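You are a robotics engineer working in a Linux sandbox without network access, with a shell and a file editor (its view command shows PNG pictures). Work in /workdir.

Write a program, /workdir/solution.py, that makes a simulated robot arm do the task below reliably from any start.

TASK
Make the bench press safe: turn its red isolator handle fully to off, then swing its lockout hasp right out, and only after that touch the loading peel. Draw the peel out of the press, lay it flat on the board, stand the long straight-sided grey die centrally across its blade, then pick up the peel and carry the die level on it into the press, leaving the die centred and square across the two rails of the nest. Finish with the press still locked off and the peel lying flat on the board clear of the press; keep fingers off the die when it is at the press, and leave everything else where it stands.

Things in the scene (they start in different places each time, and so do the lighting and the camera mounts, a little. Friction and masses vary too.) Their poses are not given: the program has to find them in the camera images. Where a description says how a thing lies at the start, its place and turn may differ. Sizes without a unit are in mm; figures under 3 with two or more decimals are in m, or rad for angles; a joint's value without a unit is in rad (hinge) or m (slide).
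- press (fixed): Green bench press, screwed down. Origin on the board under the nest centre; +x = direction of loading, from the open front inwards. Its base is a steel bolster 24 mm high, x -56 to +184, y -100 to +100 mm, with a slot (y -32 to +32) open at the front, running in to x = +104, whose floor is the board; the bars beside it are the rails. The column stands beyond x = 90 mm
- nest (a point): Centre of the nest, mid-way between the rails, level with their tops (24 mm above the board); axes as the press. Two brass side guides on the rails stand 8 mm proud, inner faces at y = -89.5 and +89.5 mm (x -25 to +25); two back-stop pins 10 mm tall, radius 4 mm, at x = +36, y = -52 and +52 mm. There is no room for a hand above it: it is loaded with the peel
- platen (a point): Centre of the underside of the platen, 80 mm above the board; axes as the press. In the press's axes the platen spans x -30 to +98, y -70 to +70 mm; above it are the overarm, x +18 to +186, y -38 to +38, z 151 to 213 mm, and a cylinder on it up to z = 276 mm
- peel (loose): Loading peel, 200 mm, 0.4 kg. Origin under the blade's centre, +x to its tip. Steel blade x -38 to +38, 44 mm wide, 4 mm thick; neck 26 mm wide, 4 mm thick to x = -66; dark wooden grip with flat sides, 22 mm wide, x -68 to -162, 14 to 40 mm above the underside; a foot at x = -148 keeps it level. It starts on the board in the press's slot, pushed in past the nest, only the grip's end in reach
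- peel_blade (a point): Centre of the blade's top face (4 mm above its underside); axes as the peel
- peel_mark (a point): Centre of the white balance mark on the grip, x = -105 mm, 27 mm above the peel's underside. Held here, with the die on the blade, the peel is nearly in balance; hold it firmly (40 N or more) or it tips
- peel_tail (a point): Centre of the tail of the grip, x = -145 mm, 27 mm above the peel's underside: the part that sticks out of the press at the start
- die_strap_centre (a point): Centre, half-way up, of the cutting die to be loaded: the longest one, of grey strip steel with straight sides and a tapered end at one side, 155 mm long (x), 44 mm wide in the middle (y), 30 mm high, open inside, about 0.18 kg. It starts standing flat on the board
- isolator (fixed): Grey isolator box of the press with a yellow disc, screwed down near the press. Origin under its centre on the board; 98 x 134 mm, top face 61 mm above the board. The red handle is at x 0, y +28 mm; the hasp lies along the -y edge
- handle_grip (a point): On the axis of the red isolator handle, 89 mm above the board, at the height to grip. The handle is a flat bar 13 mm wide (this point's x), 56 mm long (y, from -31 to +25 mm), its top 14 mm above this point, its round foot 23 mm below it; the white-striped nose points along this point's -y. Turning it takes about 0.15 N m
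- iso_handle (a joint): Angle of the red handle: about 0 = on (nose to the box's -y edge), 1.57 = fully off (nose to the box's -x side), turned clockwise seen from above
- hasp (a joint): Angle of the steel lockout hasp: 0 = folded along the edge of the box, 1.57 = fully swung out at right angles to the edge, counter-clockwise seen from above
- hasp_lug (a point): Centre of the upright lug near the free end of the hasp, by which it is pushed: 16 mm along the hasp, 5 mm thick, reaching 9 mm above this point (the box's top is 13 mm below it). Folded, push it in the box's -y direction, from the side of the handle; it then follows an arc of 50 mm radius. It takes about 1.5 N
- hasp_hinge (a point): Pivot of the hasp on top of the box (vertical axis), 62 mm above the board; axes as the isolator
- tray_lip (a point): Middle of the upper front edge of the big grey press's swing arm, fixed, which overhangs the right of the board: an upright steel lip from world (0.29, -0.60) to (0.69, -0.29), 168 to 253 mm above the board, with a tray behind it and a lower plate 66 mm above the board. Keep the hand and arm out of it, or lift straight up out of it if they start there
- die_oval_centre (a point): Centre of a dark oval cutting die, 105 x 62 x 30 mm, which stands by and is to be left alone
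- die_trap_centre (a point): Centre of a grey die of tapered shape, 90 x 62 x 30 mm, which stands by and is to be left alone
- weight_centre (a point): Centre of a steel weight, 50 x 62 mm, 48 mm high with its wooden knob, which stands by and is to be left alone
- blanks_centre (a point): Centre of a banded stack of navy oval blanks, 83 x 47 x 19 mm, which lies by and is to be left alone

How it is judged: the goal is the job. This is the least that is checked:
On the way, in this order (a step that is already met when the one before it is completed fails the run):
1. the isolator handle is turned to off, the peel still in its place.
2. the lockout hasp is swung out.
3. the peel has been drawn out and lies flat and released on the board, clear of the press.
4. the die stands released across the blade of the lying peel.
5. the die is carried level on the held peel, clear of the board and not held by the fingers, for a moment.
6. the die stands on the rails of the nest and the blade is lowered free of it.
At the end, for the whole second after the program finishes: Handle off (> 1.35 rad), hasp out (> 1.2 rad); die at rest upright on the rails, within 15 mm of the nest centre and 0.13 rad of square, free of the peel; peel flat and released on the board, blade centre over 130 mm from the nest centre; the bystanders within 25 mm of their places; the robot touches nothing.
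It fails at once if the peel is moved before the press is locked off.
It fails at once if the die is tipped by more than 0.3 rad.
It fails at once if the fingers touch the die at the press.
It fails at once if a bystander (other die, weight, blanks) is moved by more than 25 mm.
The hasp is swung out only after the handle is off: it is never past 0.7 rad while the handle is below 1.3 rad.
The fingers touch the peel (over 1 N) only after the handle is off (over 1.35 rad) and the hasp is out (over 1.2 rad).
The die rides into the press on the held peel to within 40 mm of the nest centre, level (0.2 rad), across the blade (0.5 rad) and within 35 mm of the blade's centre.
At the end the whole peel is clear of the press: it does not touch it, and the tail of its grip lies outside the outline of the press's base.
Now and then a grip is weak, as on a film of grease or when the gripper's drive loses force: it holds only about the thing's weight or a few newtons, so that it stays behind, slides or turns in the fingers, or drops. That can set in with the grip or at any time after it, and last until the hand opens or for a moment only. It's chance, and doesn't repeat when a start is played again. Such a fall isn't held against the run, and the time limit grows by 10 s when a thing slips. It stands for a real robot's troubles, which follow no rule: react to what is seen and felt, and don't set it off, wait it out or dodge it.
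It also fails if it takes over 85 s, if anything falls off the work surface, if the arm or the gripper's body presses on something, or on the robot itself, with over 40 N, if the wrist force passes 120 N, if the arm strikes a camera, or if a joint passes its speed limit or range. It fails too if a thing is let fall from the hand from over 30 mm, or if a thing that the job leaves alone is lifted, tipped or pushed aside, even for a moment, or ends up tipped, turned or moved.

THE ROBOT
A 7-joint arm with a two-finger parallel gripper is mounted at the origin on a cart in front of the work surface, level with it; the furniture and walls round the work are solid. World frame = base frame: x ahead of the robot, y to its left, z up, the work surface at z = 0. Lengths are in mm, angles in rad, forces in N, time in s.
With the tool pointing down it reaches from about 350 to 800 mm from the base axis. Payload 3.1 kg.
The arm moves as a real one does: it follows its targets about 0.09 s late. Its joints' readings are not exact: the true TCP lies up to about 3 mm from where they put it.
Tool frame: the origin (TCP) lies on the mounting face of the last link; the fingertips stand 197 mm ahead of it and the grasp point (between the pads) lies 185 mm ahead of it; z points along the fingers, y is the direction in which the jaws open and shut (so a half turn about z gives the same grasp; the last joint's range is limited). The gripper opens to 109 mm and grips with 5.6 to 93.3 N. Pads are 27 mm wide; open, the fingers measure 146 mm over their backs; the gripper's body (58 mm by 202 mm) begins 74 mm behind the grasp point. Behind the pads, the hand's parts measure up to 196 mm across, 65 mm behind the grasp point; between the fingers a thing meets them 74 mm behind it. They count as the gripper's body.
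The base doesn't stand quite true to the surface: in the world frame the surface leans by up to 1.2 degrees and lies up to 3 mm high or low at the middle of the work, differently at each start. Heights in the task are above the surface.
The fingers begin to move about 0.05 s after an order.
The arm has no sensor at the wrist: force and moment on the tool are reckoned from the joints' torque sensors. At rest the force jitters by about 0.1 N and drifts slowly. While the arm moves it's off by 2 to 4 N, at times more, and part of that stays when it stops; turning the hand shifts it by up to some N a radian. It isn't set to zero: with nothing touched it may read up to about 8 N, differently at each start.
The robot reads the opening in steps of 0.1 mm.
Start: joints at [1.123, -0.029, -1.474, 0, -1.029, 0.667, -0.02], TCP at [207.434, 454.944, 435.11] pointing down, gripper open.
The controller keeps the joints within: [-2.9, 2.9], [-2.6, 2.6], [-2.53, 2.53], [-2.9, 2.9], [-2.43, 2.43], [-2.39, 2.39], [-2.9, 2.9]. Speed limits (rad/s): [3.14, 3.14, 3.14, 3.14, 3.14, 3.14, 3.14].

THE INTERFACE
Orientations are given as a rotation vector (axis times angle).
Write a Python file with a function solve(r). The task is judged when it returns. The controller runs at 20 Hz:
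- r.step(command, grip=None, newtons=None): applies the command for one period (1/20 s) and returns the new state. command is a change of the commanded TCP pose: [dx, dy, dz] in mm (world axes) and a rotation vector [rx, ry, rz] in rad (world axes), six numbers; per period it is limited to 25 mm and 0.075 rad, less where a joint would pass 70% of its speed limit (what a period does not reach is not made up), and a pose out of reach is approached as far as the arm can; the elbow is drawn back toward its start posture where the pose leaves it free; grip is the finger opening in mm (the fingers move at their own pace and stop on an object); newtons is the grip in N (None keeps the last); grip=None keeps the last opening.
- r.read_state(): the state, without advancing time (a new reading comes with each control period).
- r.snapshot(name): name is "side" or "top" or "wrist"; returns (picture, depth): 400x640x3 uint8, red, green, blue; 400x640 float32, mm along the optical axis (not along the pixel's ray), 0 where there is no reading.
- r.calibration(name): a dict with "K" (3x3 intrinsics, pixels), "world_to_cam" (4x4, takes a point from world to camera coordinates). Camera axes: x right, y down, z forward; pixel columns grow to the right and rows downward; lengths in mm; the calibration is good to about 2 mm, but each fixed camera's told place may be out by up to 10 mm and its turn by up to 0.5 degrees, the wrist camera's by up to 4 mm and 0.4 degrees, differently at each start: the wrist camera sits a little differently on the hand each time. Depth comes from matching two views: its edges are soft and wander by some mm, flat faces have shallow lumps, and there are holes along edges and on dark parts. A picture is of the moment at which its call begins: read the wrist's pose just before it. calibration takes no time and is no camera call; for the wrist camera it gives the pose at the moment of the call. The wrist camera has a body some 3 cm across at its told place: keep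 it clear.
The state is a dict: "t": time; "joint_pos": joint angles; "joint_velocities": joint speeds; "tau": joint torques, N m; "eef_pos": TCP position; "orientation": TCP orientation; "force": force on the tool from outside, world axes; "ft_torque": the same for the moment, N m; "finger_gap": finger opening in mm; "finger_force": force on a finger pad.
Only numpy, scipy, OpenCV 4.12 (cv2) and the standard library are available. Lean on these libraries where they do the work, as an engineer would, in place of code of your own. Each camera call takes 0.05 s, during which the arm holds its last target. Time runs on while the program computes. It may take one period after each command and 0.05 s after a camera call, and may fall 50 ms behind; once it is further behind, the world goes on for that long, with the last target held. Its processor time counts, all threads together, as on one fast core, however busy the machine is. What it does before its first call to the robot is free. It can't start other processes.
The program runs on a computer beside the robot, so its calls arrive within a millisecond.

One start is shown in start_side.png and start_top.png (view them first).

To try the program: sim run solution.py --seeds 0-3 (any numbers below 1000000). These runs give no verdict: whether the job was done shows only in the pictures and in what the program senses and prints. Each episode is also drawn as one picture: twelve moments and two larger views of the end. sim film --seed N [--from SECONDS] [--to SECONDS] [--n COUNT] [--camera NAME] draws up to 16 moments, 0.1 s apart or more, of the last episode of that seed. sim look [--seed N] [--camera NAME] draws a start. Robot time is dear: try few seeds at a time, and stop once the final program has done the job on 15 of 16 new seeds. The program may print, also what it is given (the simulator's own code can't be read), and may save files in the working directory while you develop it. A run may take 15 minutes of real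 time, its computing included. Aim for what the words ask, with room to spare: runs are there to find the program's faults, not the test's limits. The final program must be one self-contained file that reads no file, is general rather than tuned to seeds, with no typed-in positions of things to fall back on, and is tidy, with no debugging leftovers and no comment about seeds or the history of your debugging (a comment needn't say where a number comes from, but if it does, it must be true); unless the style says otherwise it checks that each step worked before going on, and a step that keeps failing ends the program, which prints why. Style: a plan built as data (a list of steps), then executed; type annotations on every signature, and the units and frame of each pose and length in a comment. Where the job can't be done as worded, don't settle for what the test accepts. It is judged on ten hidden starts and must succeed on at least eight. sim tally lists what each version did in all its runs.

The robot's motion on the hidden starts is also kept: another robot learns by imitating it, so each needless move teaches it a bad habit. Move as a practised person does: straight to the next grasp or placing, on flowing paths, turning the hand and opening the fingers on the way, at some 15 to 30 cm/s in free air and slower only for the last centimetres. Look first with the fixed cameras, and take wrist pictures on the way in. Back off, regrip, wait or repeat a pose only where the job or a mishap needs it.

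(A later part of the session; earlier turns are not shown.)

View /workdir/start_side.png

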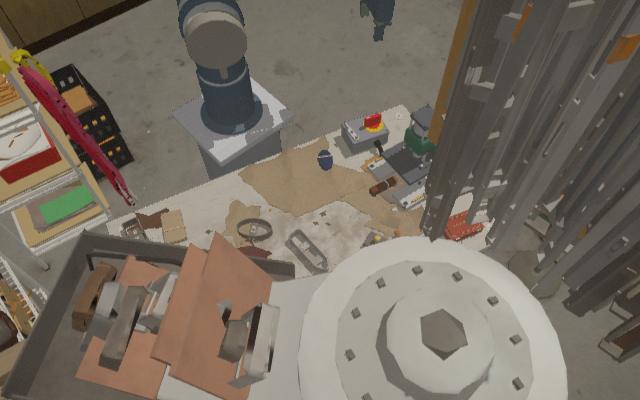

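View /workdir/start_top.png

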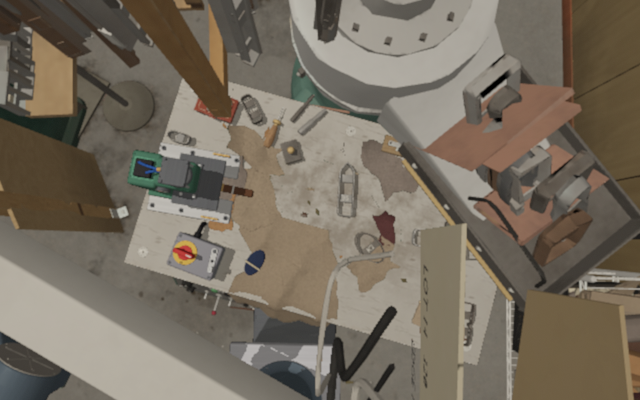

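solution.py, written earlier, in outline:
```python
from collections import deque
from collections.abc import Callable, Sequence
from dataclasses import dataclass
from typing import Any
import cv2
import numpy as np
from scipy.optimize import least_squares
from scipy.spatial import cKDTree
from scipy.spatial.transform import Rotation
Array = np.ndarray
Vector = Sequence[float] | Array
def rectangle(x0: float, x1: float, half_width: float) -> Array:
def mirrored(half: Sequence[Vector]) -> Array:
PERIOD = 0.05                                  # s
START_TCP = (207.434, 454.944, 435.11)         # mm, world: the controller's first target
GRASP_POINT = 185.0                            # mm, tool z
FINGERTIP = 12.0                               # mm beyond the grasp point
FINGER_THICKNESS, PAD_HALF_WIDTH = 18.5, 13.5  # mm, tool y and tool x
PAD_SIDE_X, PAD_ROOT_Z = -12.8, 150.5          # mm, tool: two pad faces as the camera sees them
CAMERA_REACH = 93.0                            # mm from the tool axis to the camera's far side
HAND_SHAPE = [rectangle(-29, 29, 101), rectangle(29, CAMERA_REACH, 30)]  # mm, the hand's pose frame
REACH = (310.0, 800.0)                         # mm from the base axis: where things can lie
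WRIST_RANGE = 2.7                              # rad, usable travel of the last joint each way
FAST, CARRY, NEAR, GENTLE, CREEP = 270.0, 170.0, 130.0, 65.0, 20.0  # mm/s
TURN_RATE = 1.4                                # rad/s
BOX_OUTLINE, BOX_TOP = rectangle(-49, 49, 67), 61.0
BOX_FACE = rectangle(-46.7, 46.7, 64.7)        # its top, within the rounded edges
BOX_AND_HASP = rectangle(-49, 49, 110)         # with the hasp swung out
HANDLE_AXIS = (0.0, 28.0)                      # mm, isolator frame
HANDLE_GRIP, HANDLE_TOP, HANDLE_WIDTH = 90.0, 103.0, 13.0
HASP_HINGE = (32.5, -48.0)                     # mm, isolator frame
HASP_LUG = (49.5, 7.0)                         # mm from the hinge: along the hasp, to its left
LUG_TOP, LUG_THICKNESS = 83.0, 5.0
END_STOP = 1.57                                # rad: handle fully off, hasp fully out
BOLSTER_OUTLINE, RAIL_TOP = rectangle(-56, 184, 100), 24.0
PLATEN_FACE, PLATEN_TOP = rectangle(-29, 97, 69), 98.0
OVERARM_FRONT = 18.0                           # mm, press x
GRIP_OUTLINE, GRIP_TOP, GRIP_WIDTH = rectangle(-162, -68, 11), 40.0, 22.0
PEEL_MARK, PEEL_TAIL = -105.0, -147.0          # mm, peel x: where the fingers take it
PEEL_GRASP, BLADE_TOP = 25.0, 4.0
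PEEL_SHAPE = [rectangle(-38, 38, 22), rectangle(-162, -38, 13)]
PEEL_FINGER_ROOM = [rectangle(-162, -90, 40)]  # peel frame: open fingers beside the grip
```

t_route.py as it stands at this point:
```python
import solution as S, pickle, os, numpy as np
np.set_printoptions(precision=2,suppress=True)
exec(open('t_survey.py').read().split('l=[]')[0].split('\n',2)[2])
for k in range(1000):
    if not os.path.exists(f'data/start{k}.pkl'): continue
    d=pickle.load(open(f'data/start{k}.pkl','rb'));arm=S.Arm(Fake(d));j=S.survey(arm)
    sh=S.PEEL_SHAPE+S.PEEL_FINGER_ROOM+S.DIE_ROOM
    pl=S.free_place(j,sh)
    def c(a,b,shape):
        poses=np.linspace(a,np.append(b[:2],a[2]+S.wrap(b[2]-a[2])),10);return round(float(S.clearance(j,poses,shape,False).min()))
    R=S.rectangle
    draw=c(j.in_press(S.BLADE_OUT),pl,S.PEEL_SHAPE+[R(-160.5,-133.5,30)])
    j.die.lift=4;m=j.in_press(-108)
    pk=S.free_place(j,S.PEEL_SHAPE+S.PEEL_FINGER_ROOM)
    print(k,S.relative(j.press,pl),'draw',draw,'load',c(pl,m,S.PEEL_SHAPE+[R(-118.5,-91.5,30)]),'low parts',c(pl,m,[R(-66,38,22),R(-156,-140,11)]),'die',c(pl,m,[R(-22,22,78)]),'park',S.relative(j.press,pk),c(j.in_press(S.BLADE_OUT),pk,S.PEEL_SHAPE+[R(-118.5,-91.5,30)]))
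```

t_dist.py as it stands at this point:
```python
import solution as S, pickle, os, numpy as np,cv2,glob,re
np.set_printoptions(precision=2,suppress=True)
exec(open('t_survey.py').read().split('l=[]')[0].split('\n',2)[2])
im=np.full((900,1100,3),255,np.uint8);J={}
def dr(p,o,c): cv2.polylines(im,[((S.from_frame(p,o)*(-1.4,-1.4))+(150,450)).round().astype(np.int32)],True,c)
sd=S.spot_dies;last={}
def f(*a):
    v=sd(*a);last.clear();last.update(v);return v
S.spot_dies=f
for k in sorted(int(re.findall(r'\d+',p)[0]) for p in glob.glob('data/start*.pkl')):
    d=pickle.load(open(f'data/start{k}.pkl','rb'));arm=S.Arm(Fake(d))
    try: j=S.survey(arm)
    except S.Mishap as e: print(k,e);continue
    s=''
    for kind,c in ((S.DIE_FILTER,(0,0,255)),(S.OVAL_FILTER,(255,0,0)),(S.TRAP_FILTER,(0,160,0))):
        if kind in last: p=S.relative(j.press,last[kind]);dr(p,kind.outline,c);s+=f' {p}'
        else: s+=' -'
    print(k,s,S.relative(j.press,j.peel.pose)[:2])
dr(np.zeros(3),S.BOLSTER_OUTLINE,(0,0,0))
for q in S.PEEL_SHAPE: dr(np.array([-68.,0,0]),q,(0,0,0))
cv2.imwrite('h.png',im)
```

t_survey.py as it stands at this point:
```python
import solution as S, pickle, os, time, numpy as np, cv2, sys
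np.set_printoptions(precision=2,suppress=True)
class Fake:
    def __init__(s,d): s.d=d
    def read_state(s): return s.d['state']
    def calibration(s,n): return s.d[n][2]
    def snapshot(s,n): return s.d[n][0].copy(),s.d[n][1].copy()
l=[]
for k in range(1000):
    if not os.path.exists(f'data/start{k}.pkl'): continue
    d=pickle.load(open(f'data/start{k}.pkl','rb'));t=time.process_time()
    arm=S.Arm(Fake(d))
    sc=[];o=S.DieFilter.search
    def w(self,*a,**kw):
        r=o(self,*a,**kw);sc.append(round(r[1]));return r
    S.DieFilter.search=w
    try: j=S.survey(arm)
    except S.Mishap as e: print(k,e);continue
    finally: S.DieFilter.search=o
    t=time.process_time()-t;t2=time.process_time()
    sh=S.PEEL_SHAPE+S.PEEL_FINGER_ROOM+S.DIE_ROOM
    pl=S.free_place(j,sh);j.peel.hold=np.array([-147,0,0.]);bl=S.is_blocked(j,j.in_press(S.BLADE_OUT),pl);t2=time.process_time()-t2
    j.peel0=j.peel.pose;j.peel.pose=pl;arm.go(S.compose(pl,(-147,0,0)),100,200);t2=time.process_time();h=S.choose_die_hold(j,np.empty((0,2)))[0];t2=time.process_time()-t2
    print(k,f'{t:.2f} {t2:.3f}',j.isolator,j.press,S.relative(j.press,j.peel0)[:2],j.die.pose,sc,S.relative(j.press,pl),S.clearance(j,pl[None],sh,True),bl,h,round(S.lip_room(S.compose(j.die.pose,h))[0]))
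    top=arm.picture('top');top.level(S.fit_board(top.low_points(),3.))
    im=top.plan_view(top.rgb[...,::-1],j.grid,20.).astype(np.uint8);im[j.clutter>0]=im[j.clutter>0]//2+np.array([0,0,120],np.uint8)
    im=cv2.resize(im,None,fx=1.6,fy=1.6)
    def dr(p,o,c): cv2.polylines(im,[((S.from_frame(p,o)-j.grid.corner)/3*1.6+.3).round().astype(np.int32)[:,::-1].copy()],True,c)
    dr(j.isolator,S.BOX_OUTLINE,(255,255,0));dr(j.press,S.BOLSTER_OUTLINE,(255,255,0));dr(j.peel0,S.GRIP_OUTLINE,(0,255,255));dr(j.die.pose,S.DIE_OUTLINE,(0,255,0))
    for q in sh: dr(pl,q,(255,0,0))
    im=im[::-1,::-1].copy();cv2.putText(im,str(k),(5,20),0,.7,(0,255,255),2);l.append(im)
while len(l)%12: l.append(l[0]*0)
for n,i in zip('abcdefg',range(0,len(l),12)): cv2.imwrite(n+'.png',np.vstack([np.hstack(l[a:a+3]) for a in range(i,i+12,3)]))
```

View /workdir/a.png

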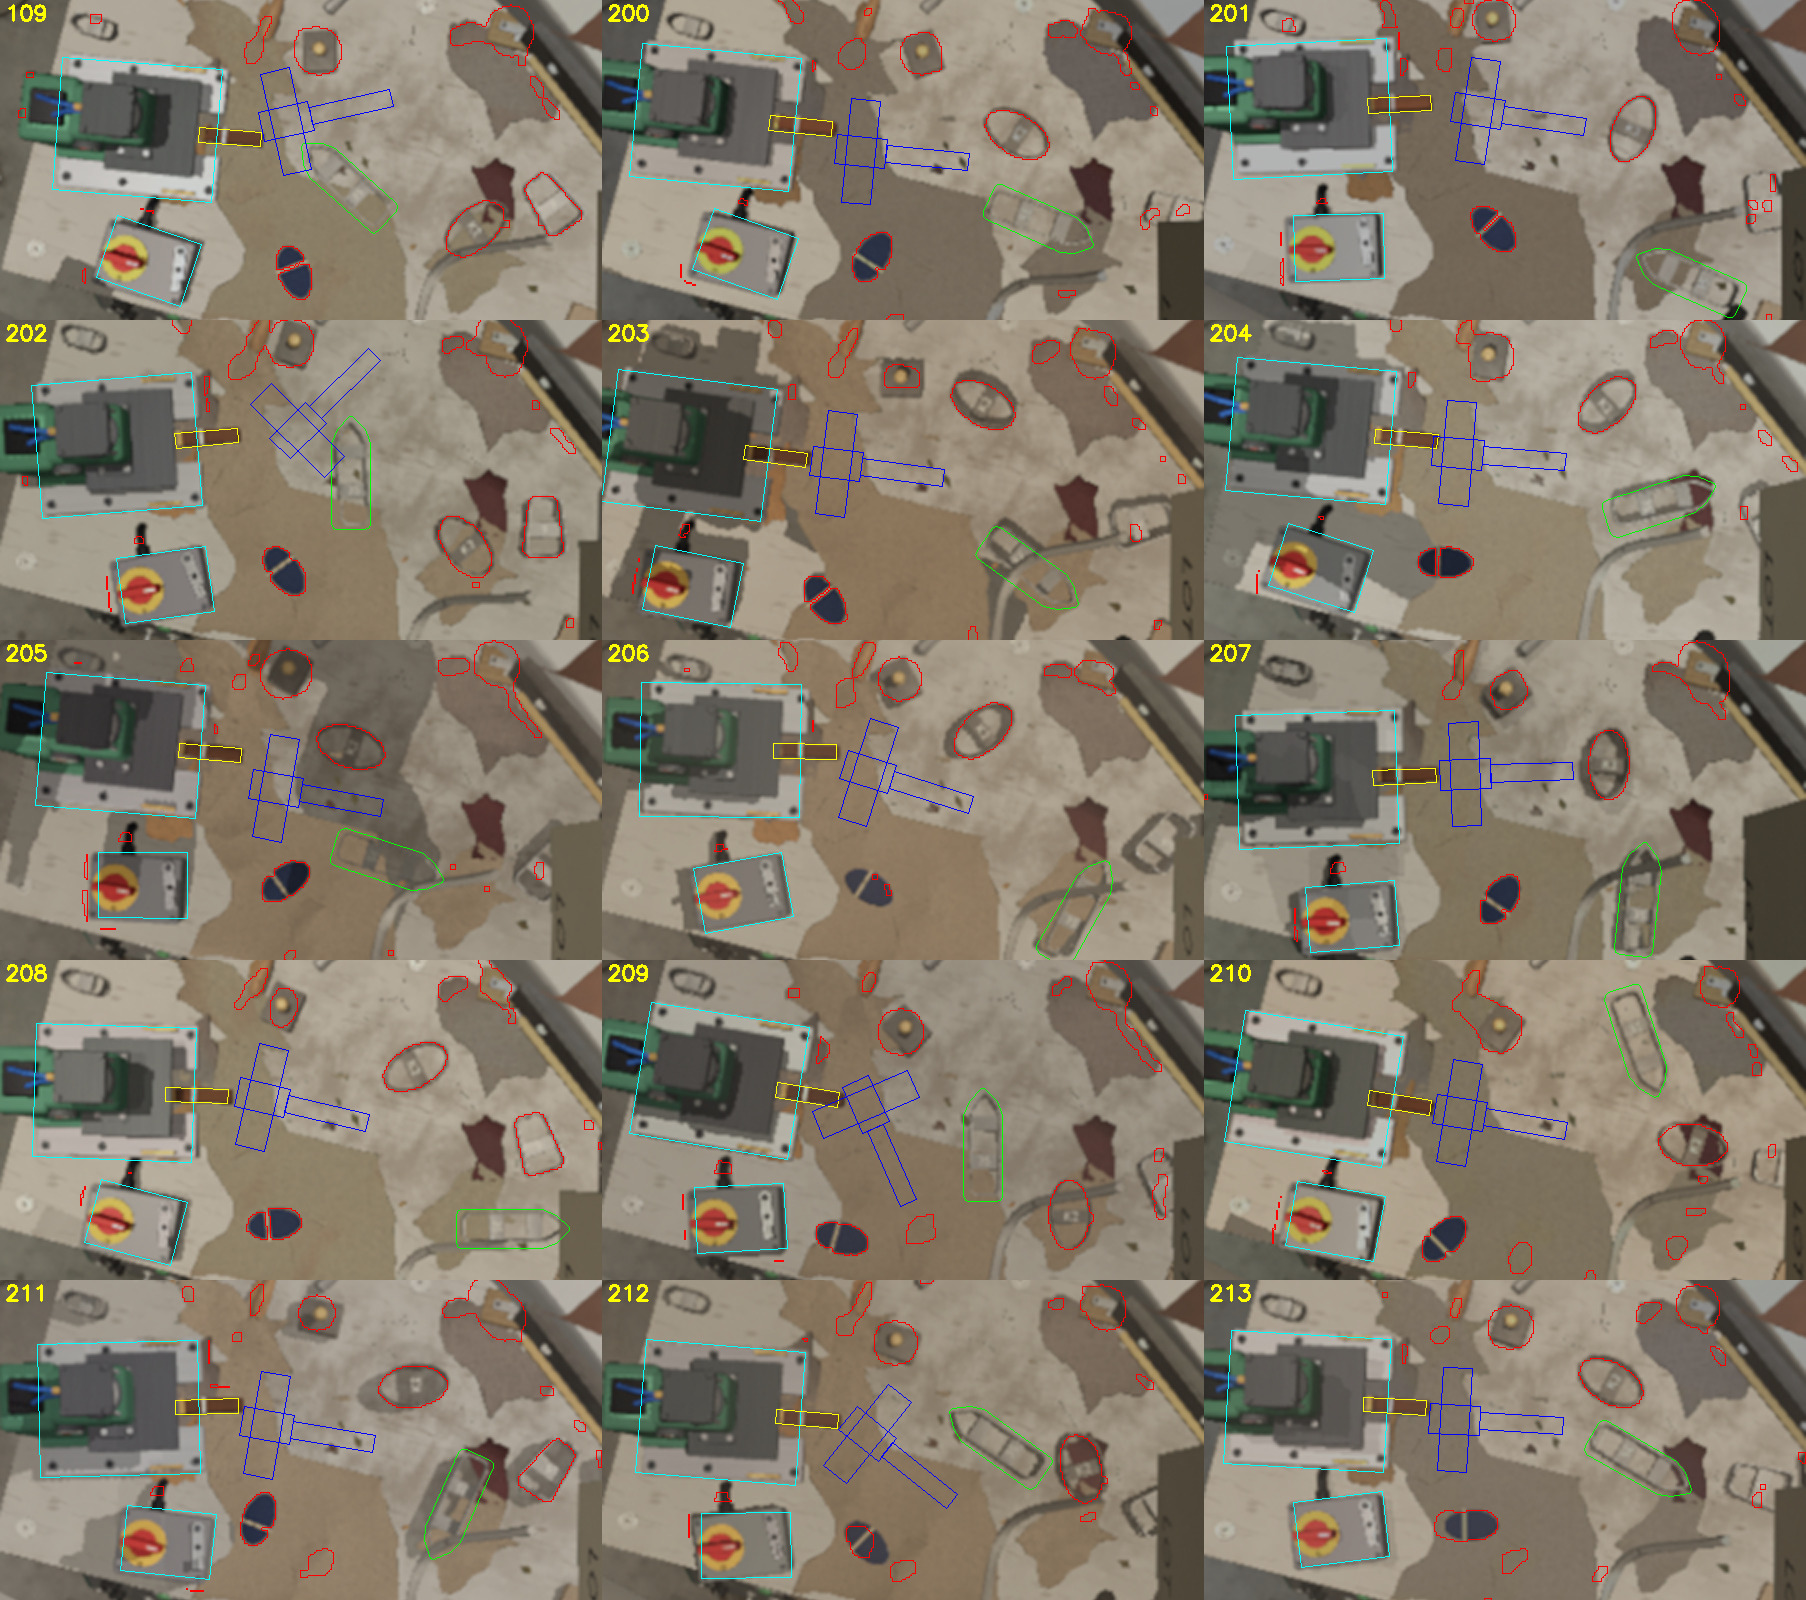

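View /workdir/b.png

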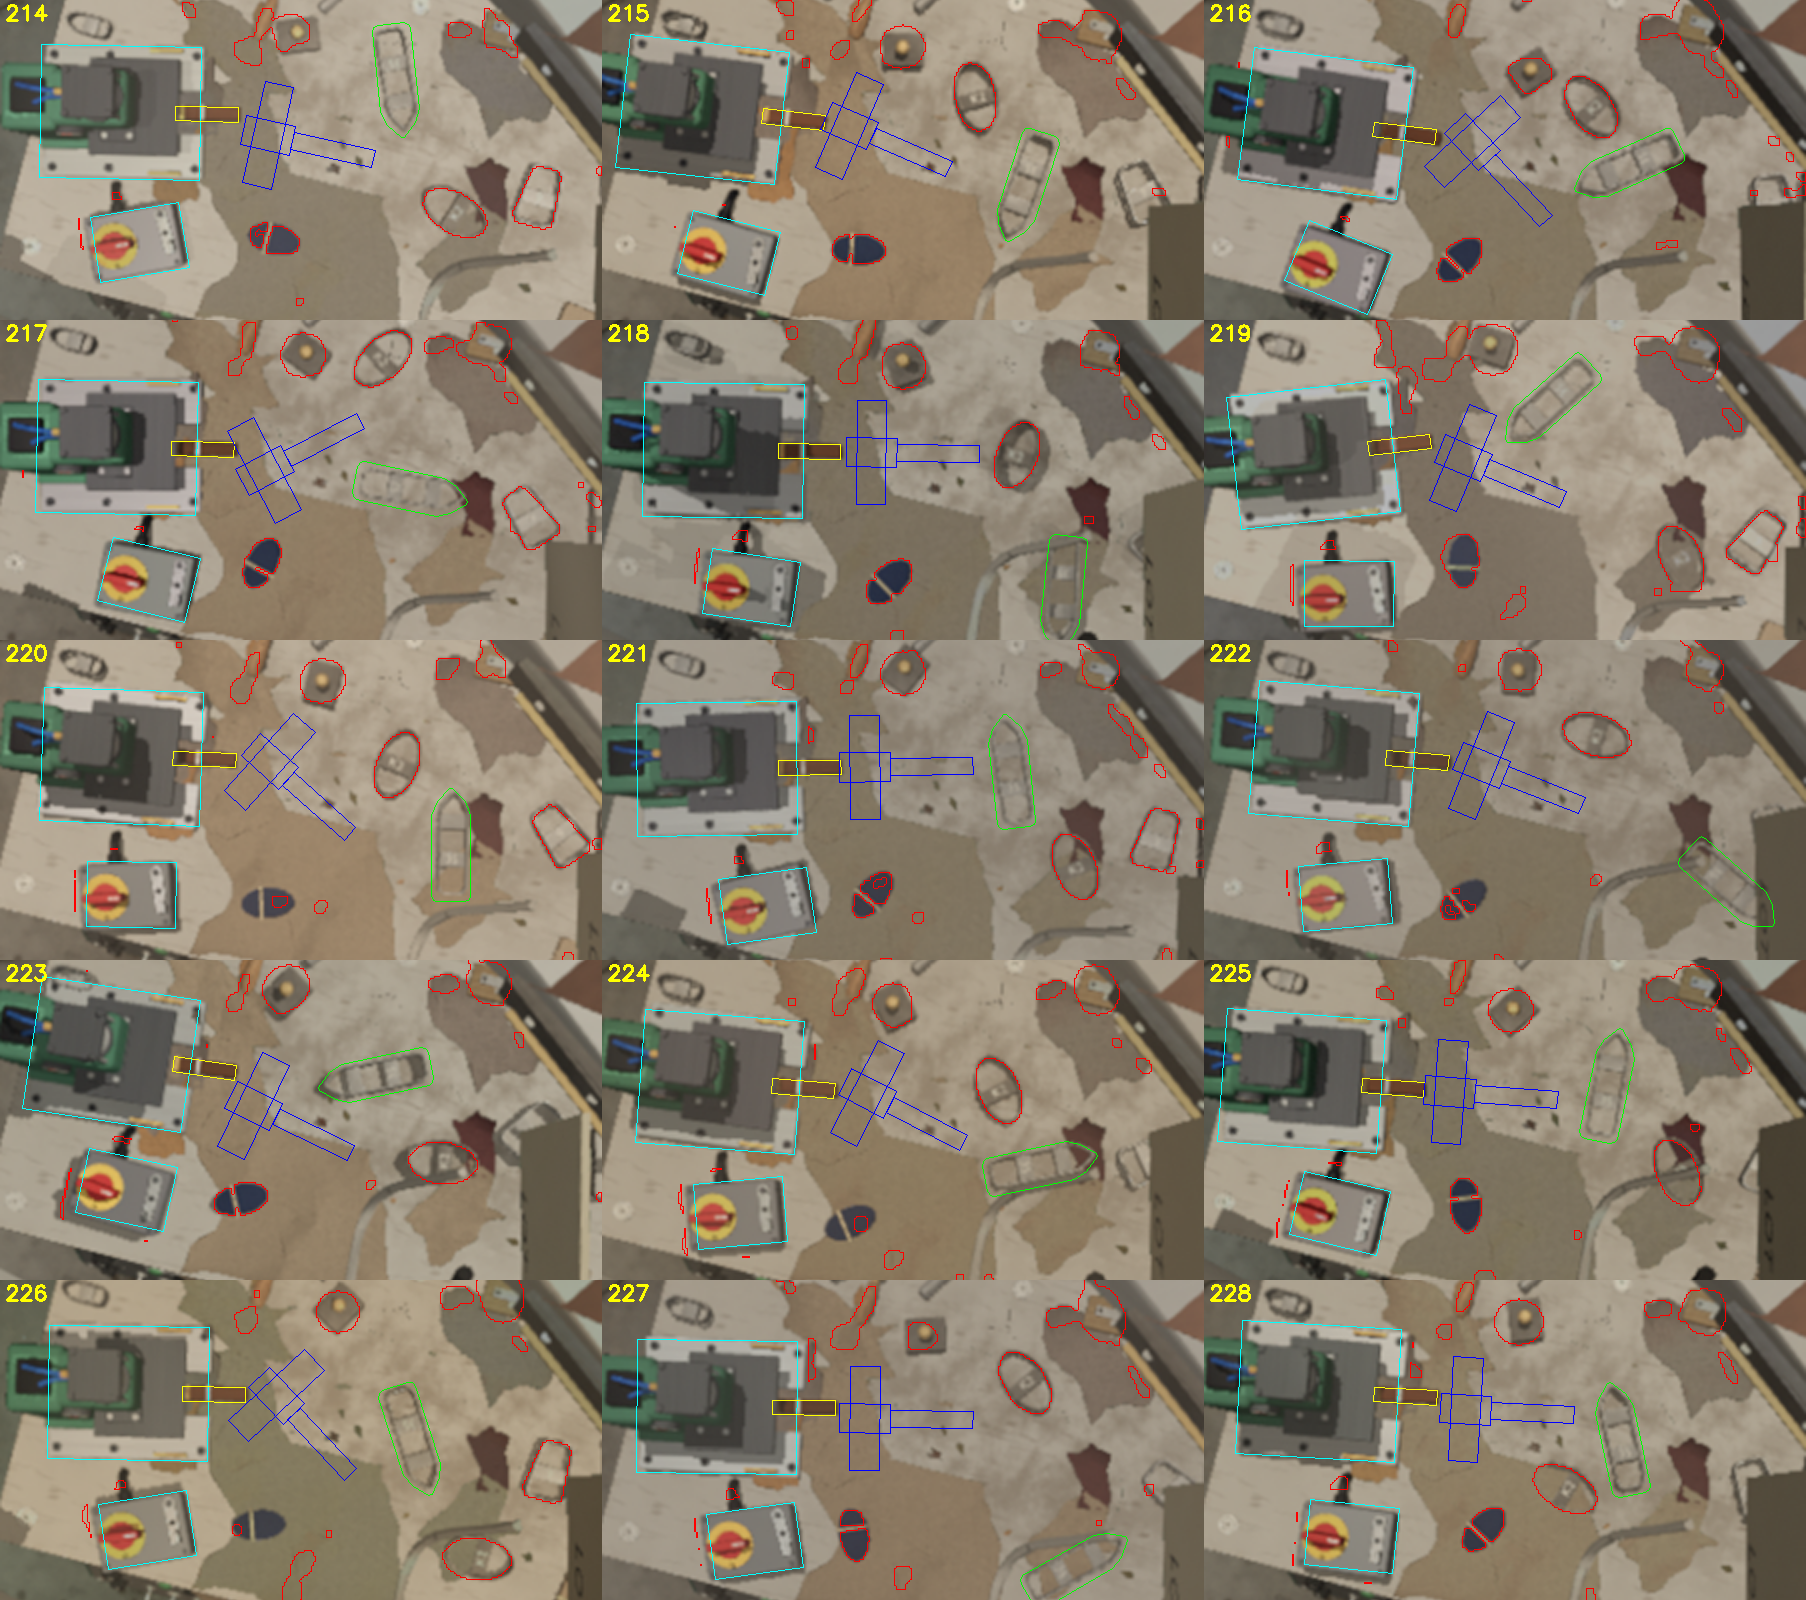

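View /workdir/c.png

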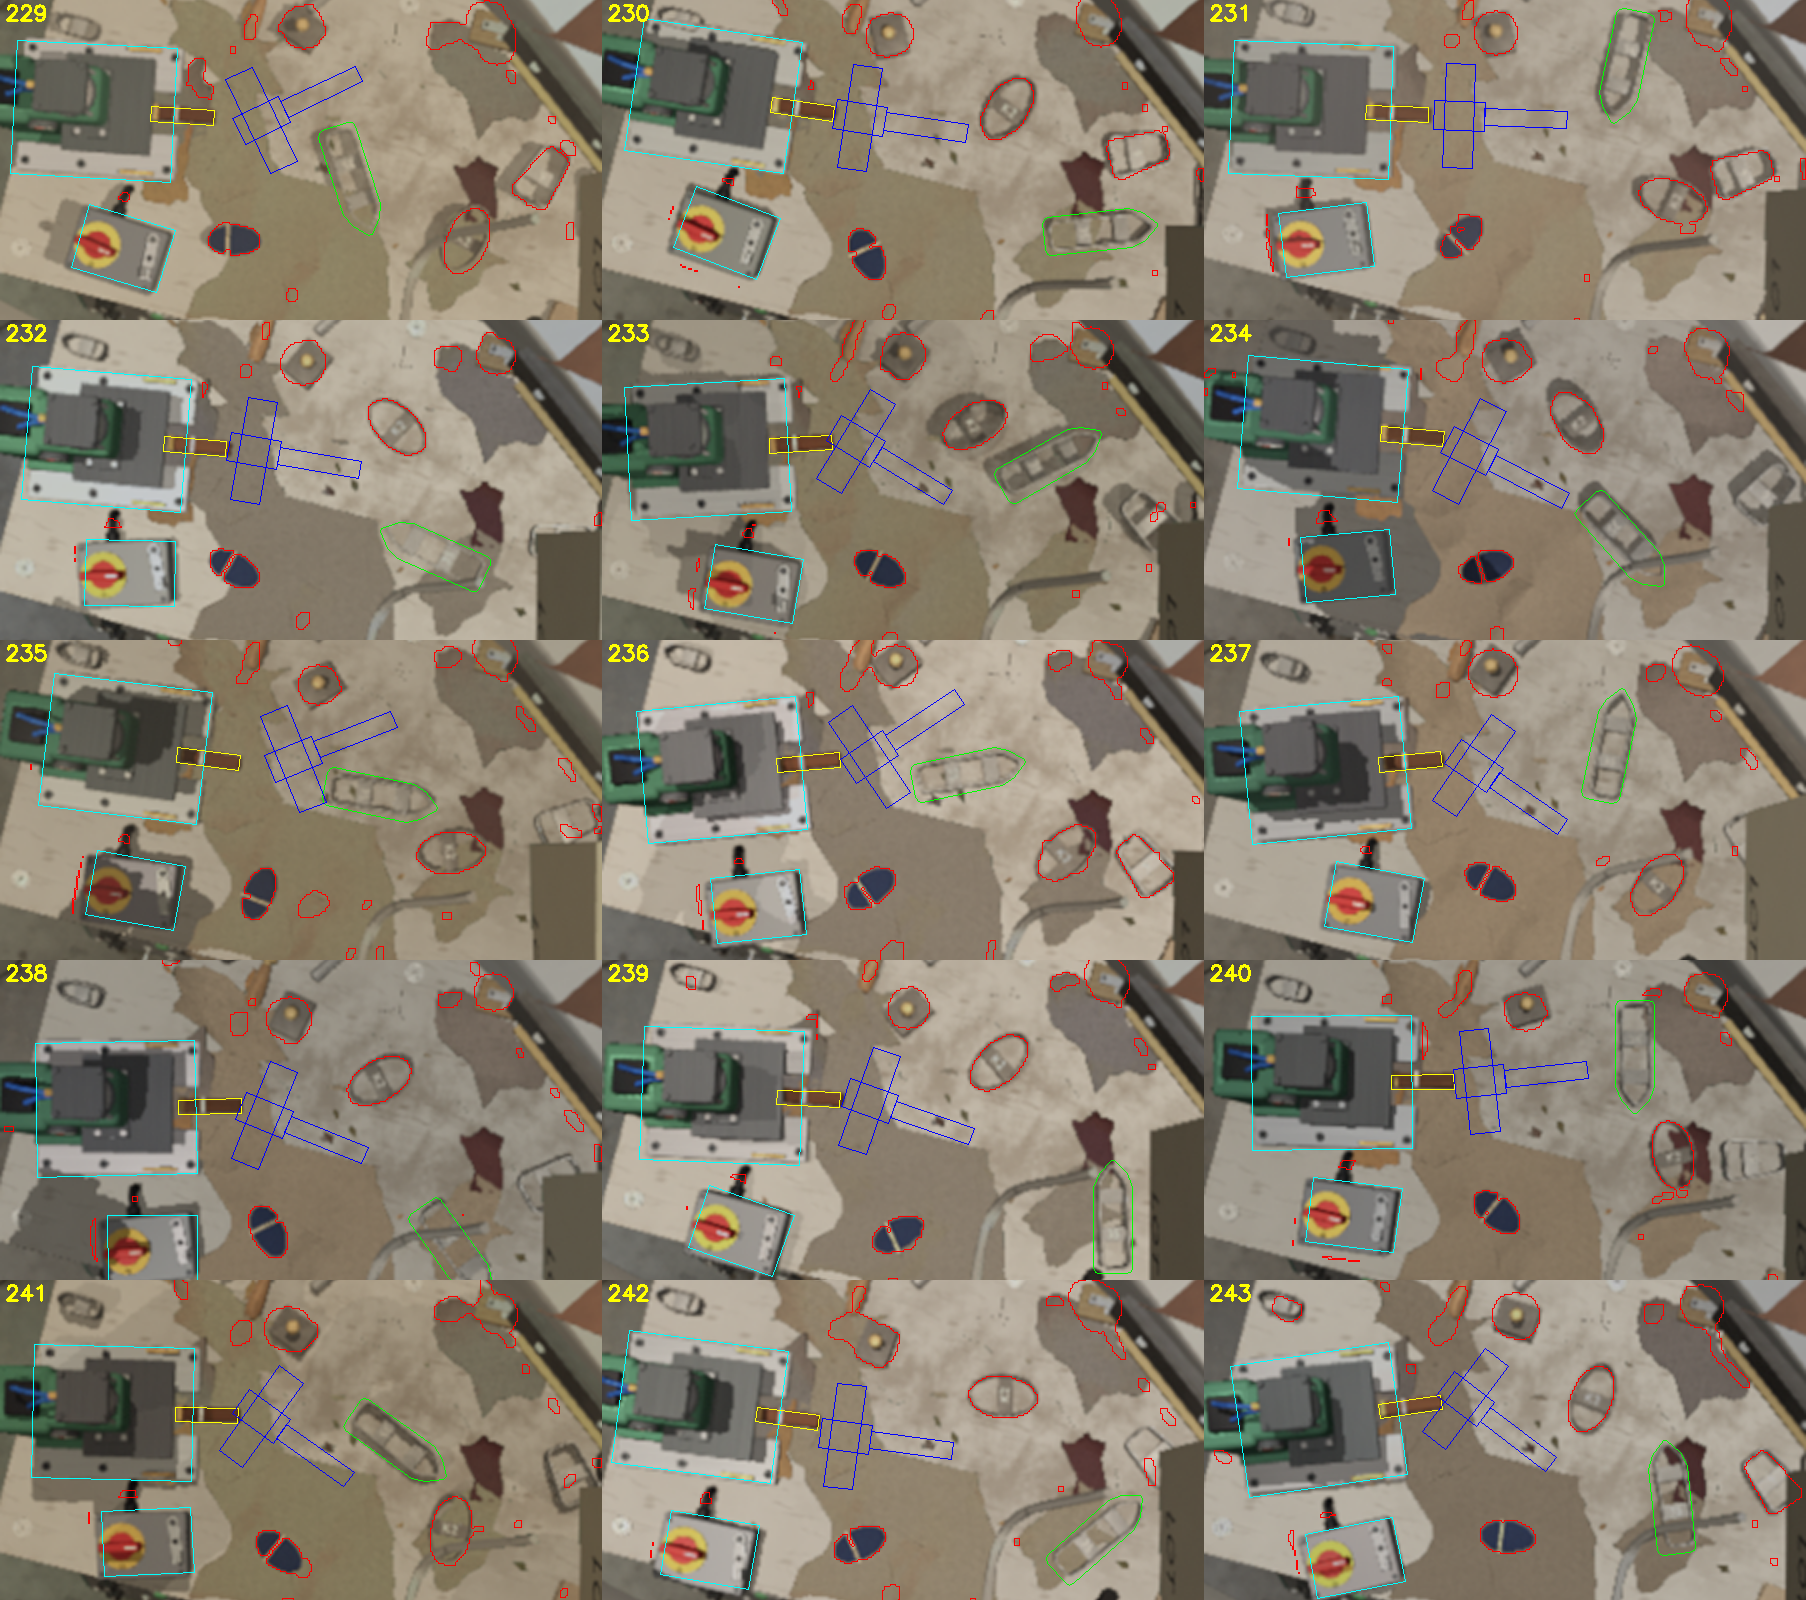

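```bash
cd /workdir && cat > t_navy.py <<'E'
import solution as S, pickle, numpy as np,cv2,glob,re
exec(open('t_survey.py').read().split('l=[]')[0].split('\n',2)[2])
for k in sorted(int(re.findall(r'\d+',p)[0]) for p in glob.glob('data/start*.pkl')):
    d=pickle.load(open(f'data/start{k}.pkl','rb'));arm=S.Arm(Fake(d))
    top=arm.picture('top');top.level(S.fit_board(top.low_points(),3.))
    g=S.Grid((480,-50),(170,180));r,gr,b=top.colours();q=top.plan_view(b/(r+1),g,20.)
    low=abs(top.height)<10;m=np.median((b/(r+1))[low]);qq=cv2.medianBlur(q,5)
    bl=S.best_blob(qq>0.8*qq.max(),qq>0.8*qq.max())
    rest=qq[~S.grown(bl,12)&(top.plan_view(top.height<40,g,20.)>.9)]
    print(k,round(m,2),round(np.median(qq[bl]),2),'rel',round(np.median(qq[bl])/m,2),round(np.percentile(rest,99.5)/m,2),bl.sum(),end=' | ')
E
python3 t_navy.py
```

```text
0 0.84 1.53 rel 1.82 1.02 146 | 1 0.79 1.45 rel 1.83 1.03 146 | 2 0.83 1.53 rel 1.85 1.04 148 | 3 0.86 1.57 rel 1.83 1.03 149 | 4 0.85 1.55 rel 1.82 1.03 158 | 5 0.82 1.47 rel 1.79 1.04 157 | 6 0.87 1.3 rel 1.49 1.02 167 | 7 0.85 1.6 rel 1.89 1.02 139 | 8 0.8 1.41 rel 1.75 1.04 152 | 9 0.85 1.56 rel 1.84 1.02 150 | 10 0.82 1.13 rel 1.38 1.03 159 | 11 0.84 1.57 rel 1.87 1.04 146 | 12 0.87 1.61 rel 1.85 1.03 155 | 13 0.86 1.23 rel 1.42 1.01 168 | 14 0.82 1.5 rel 1.81 1.02 149 | 15 0.83 1.18 rel 1.42 1.02 163 | 16 0.85 1.56 rel 1.83 1.02 156 | 17 0.77 1.1 rel 1.44 1.03 166 | 18 0.81 1.5 rel 1.85 1.03 147 | 20 0.83 1.53 rel 1.84 1.04 141 | 21 0.86 1.21 rel 1.41 1.03 168 | 22 0.83 1.51 rel 1.82 1.04 146 | 23 0.77 1.47 rel 1.9 1.03 142 | 109 0.86 1.6 rel 1.87 1.14 142 | 200 0.83 1.57 rel 1.89 1.03 151 | 201 0.87 1.66 rel 1.92 1.03 143 | 202 0.85 1.58 rel 1.86 1.03 147 | 203 0.79 1.48 rel 1.88 1.04 149 | 204 0.87 1.61 rel 1.85 1.03 141 | 205 0.82 1.53 rel 1.86 1.03 144 | 206 0.81 1.12 rel 1.39 1.03 160 | 207 0.84 1.59 rel 1.9 1.03 143 | 208 0.84 1.55 rel 1.85 1.02 150 | 209 0.84 1.25 rel 1.5 1.03 170 | 210 0.79 1.47 rel 1.86 1.03 160 | 211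 0.86 1.6 rel 1.86 1.03 146 | 212 0.81 1.1 rel 1.36 1.03 162 | 213 0.83 1.22 rel 1.48 1.03 165 | 214 0.83 1.17 rel 1.41 1.02 166 | 215 0.8 1.45 rel 1.81 1.04 141 | 216 0.84 1.56 rel 1.87 1.03 153 | 217 0.83 1.54 rel 1.85 1.03 147 | 218 0.85 1.61 rel 1.9 1.02 151 | 219 0.83 1.22 rel 1.47 1.03 172 | 220 0.8 1.07 rel 1.34 1.03 259 | 221 0.84 1.15 rel 1.36 1.03 172 | 222 0.83 1.13 rel 1.36 1.02 172 | 223 0.83 1.52 rel 1.82 1.04 140 | 224 0.78 1.08 rel 1.38 1.02 174 | 225 0.81 1.51 rel 1.87 1.03 144 | 226 0.76 1.08 rel 1.43 1.02 171 | 227 0.83 1.17 rel 1.41 1.02 164 | 228 0.81 1.23 rel 1.51 1.03 160 | 229 0.77 1.17 rel 1.52 1.03 156 | 230 0.82 1.51 rel 1.84 1.02 145 | 231 0.84 1.16 rel 1.37 1.03 167 | 232 0.85 1.56 rel 1.84 1.03 146 | 233 0.81 1.53 rel 1.88 1.03 146 | 234 0.87 1.59 rel 1.83 1.04 148 | 235 0.79 1.2 rel 1.52 1.03 159 | 236 0.84 1.52 rel 1.81 1.03 153 | 237 0.85 1.54 rel 1.81 1.03 149 | 238 0.87 1.64 rel 1.89 1.02 143 | 239 0.85 1.56 rel 1.84 1.02 141 | 240 0.87 1.65 rel 1.89 1.03 149 | 241 0.77 1.42 rel 1.85 1.03 144 | 242 0.85 1.56 rel 1.84 1.02 156 | 243 0.87 1.64 rel 1.88 1.02 150 | 244 0.82 1.52 rel 1.85 1.02 145 | 245 0.81 1.12 rel 1.37 1.02 178 | 246 0.82 1.53 rel 1.86 1.03 140 | 247 0.83 1.55 rel 1.87 1.03 148 |
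```

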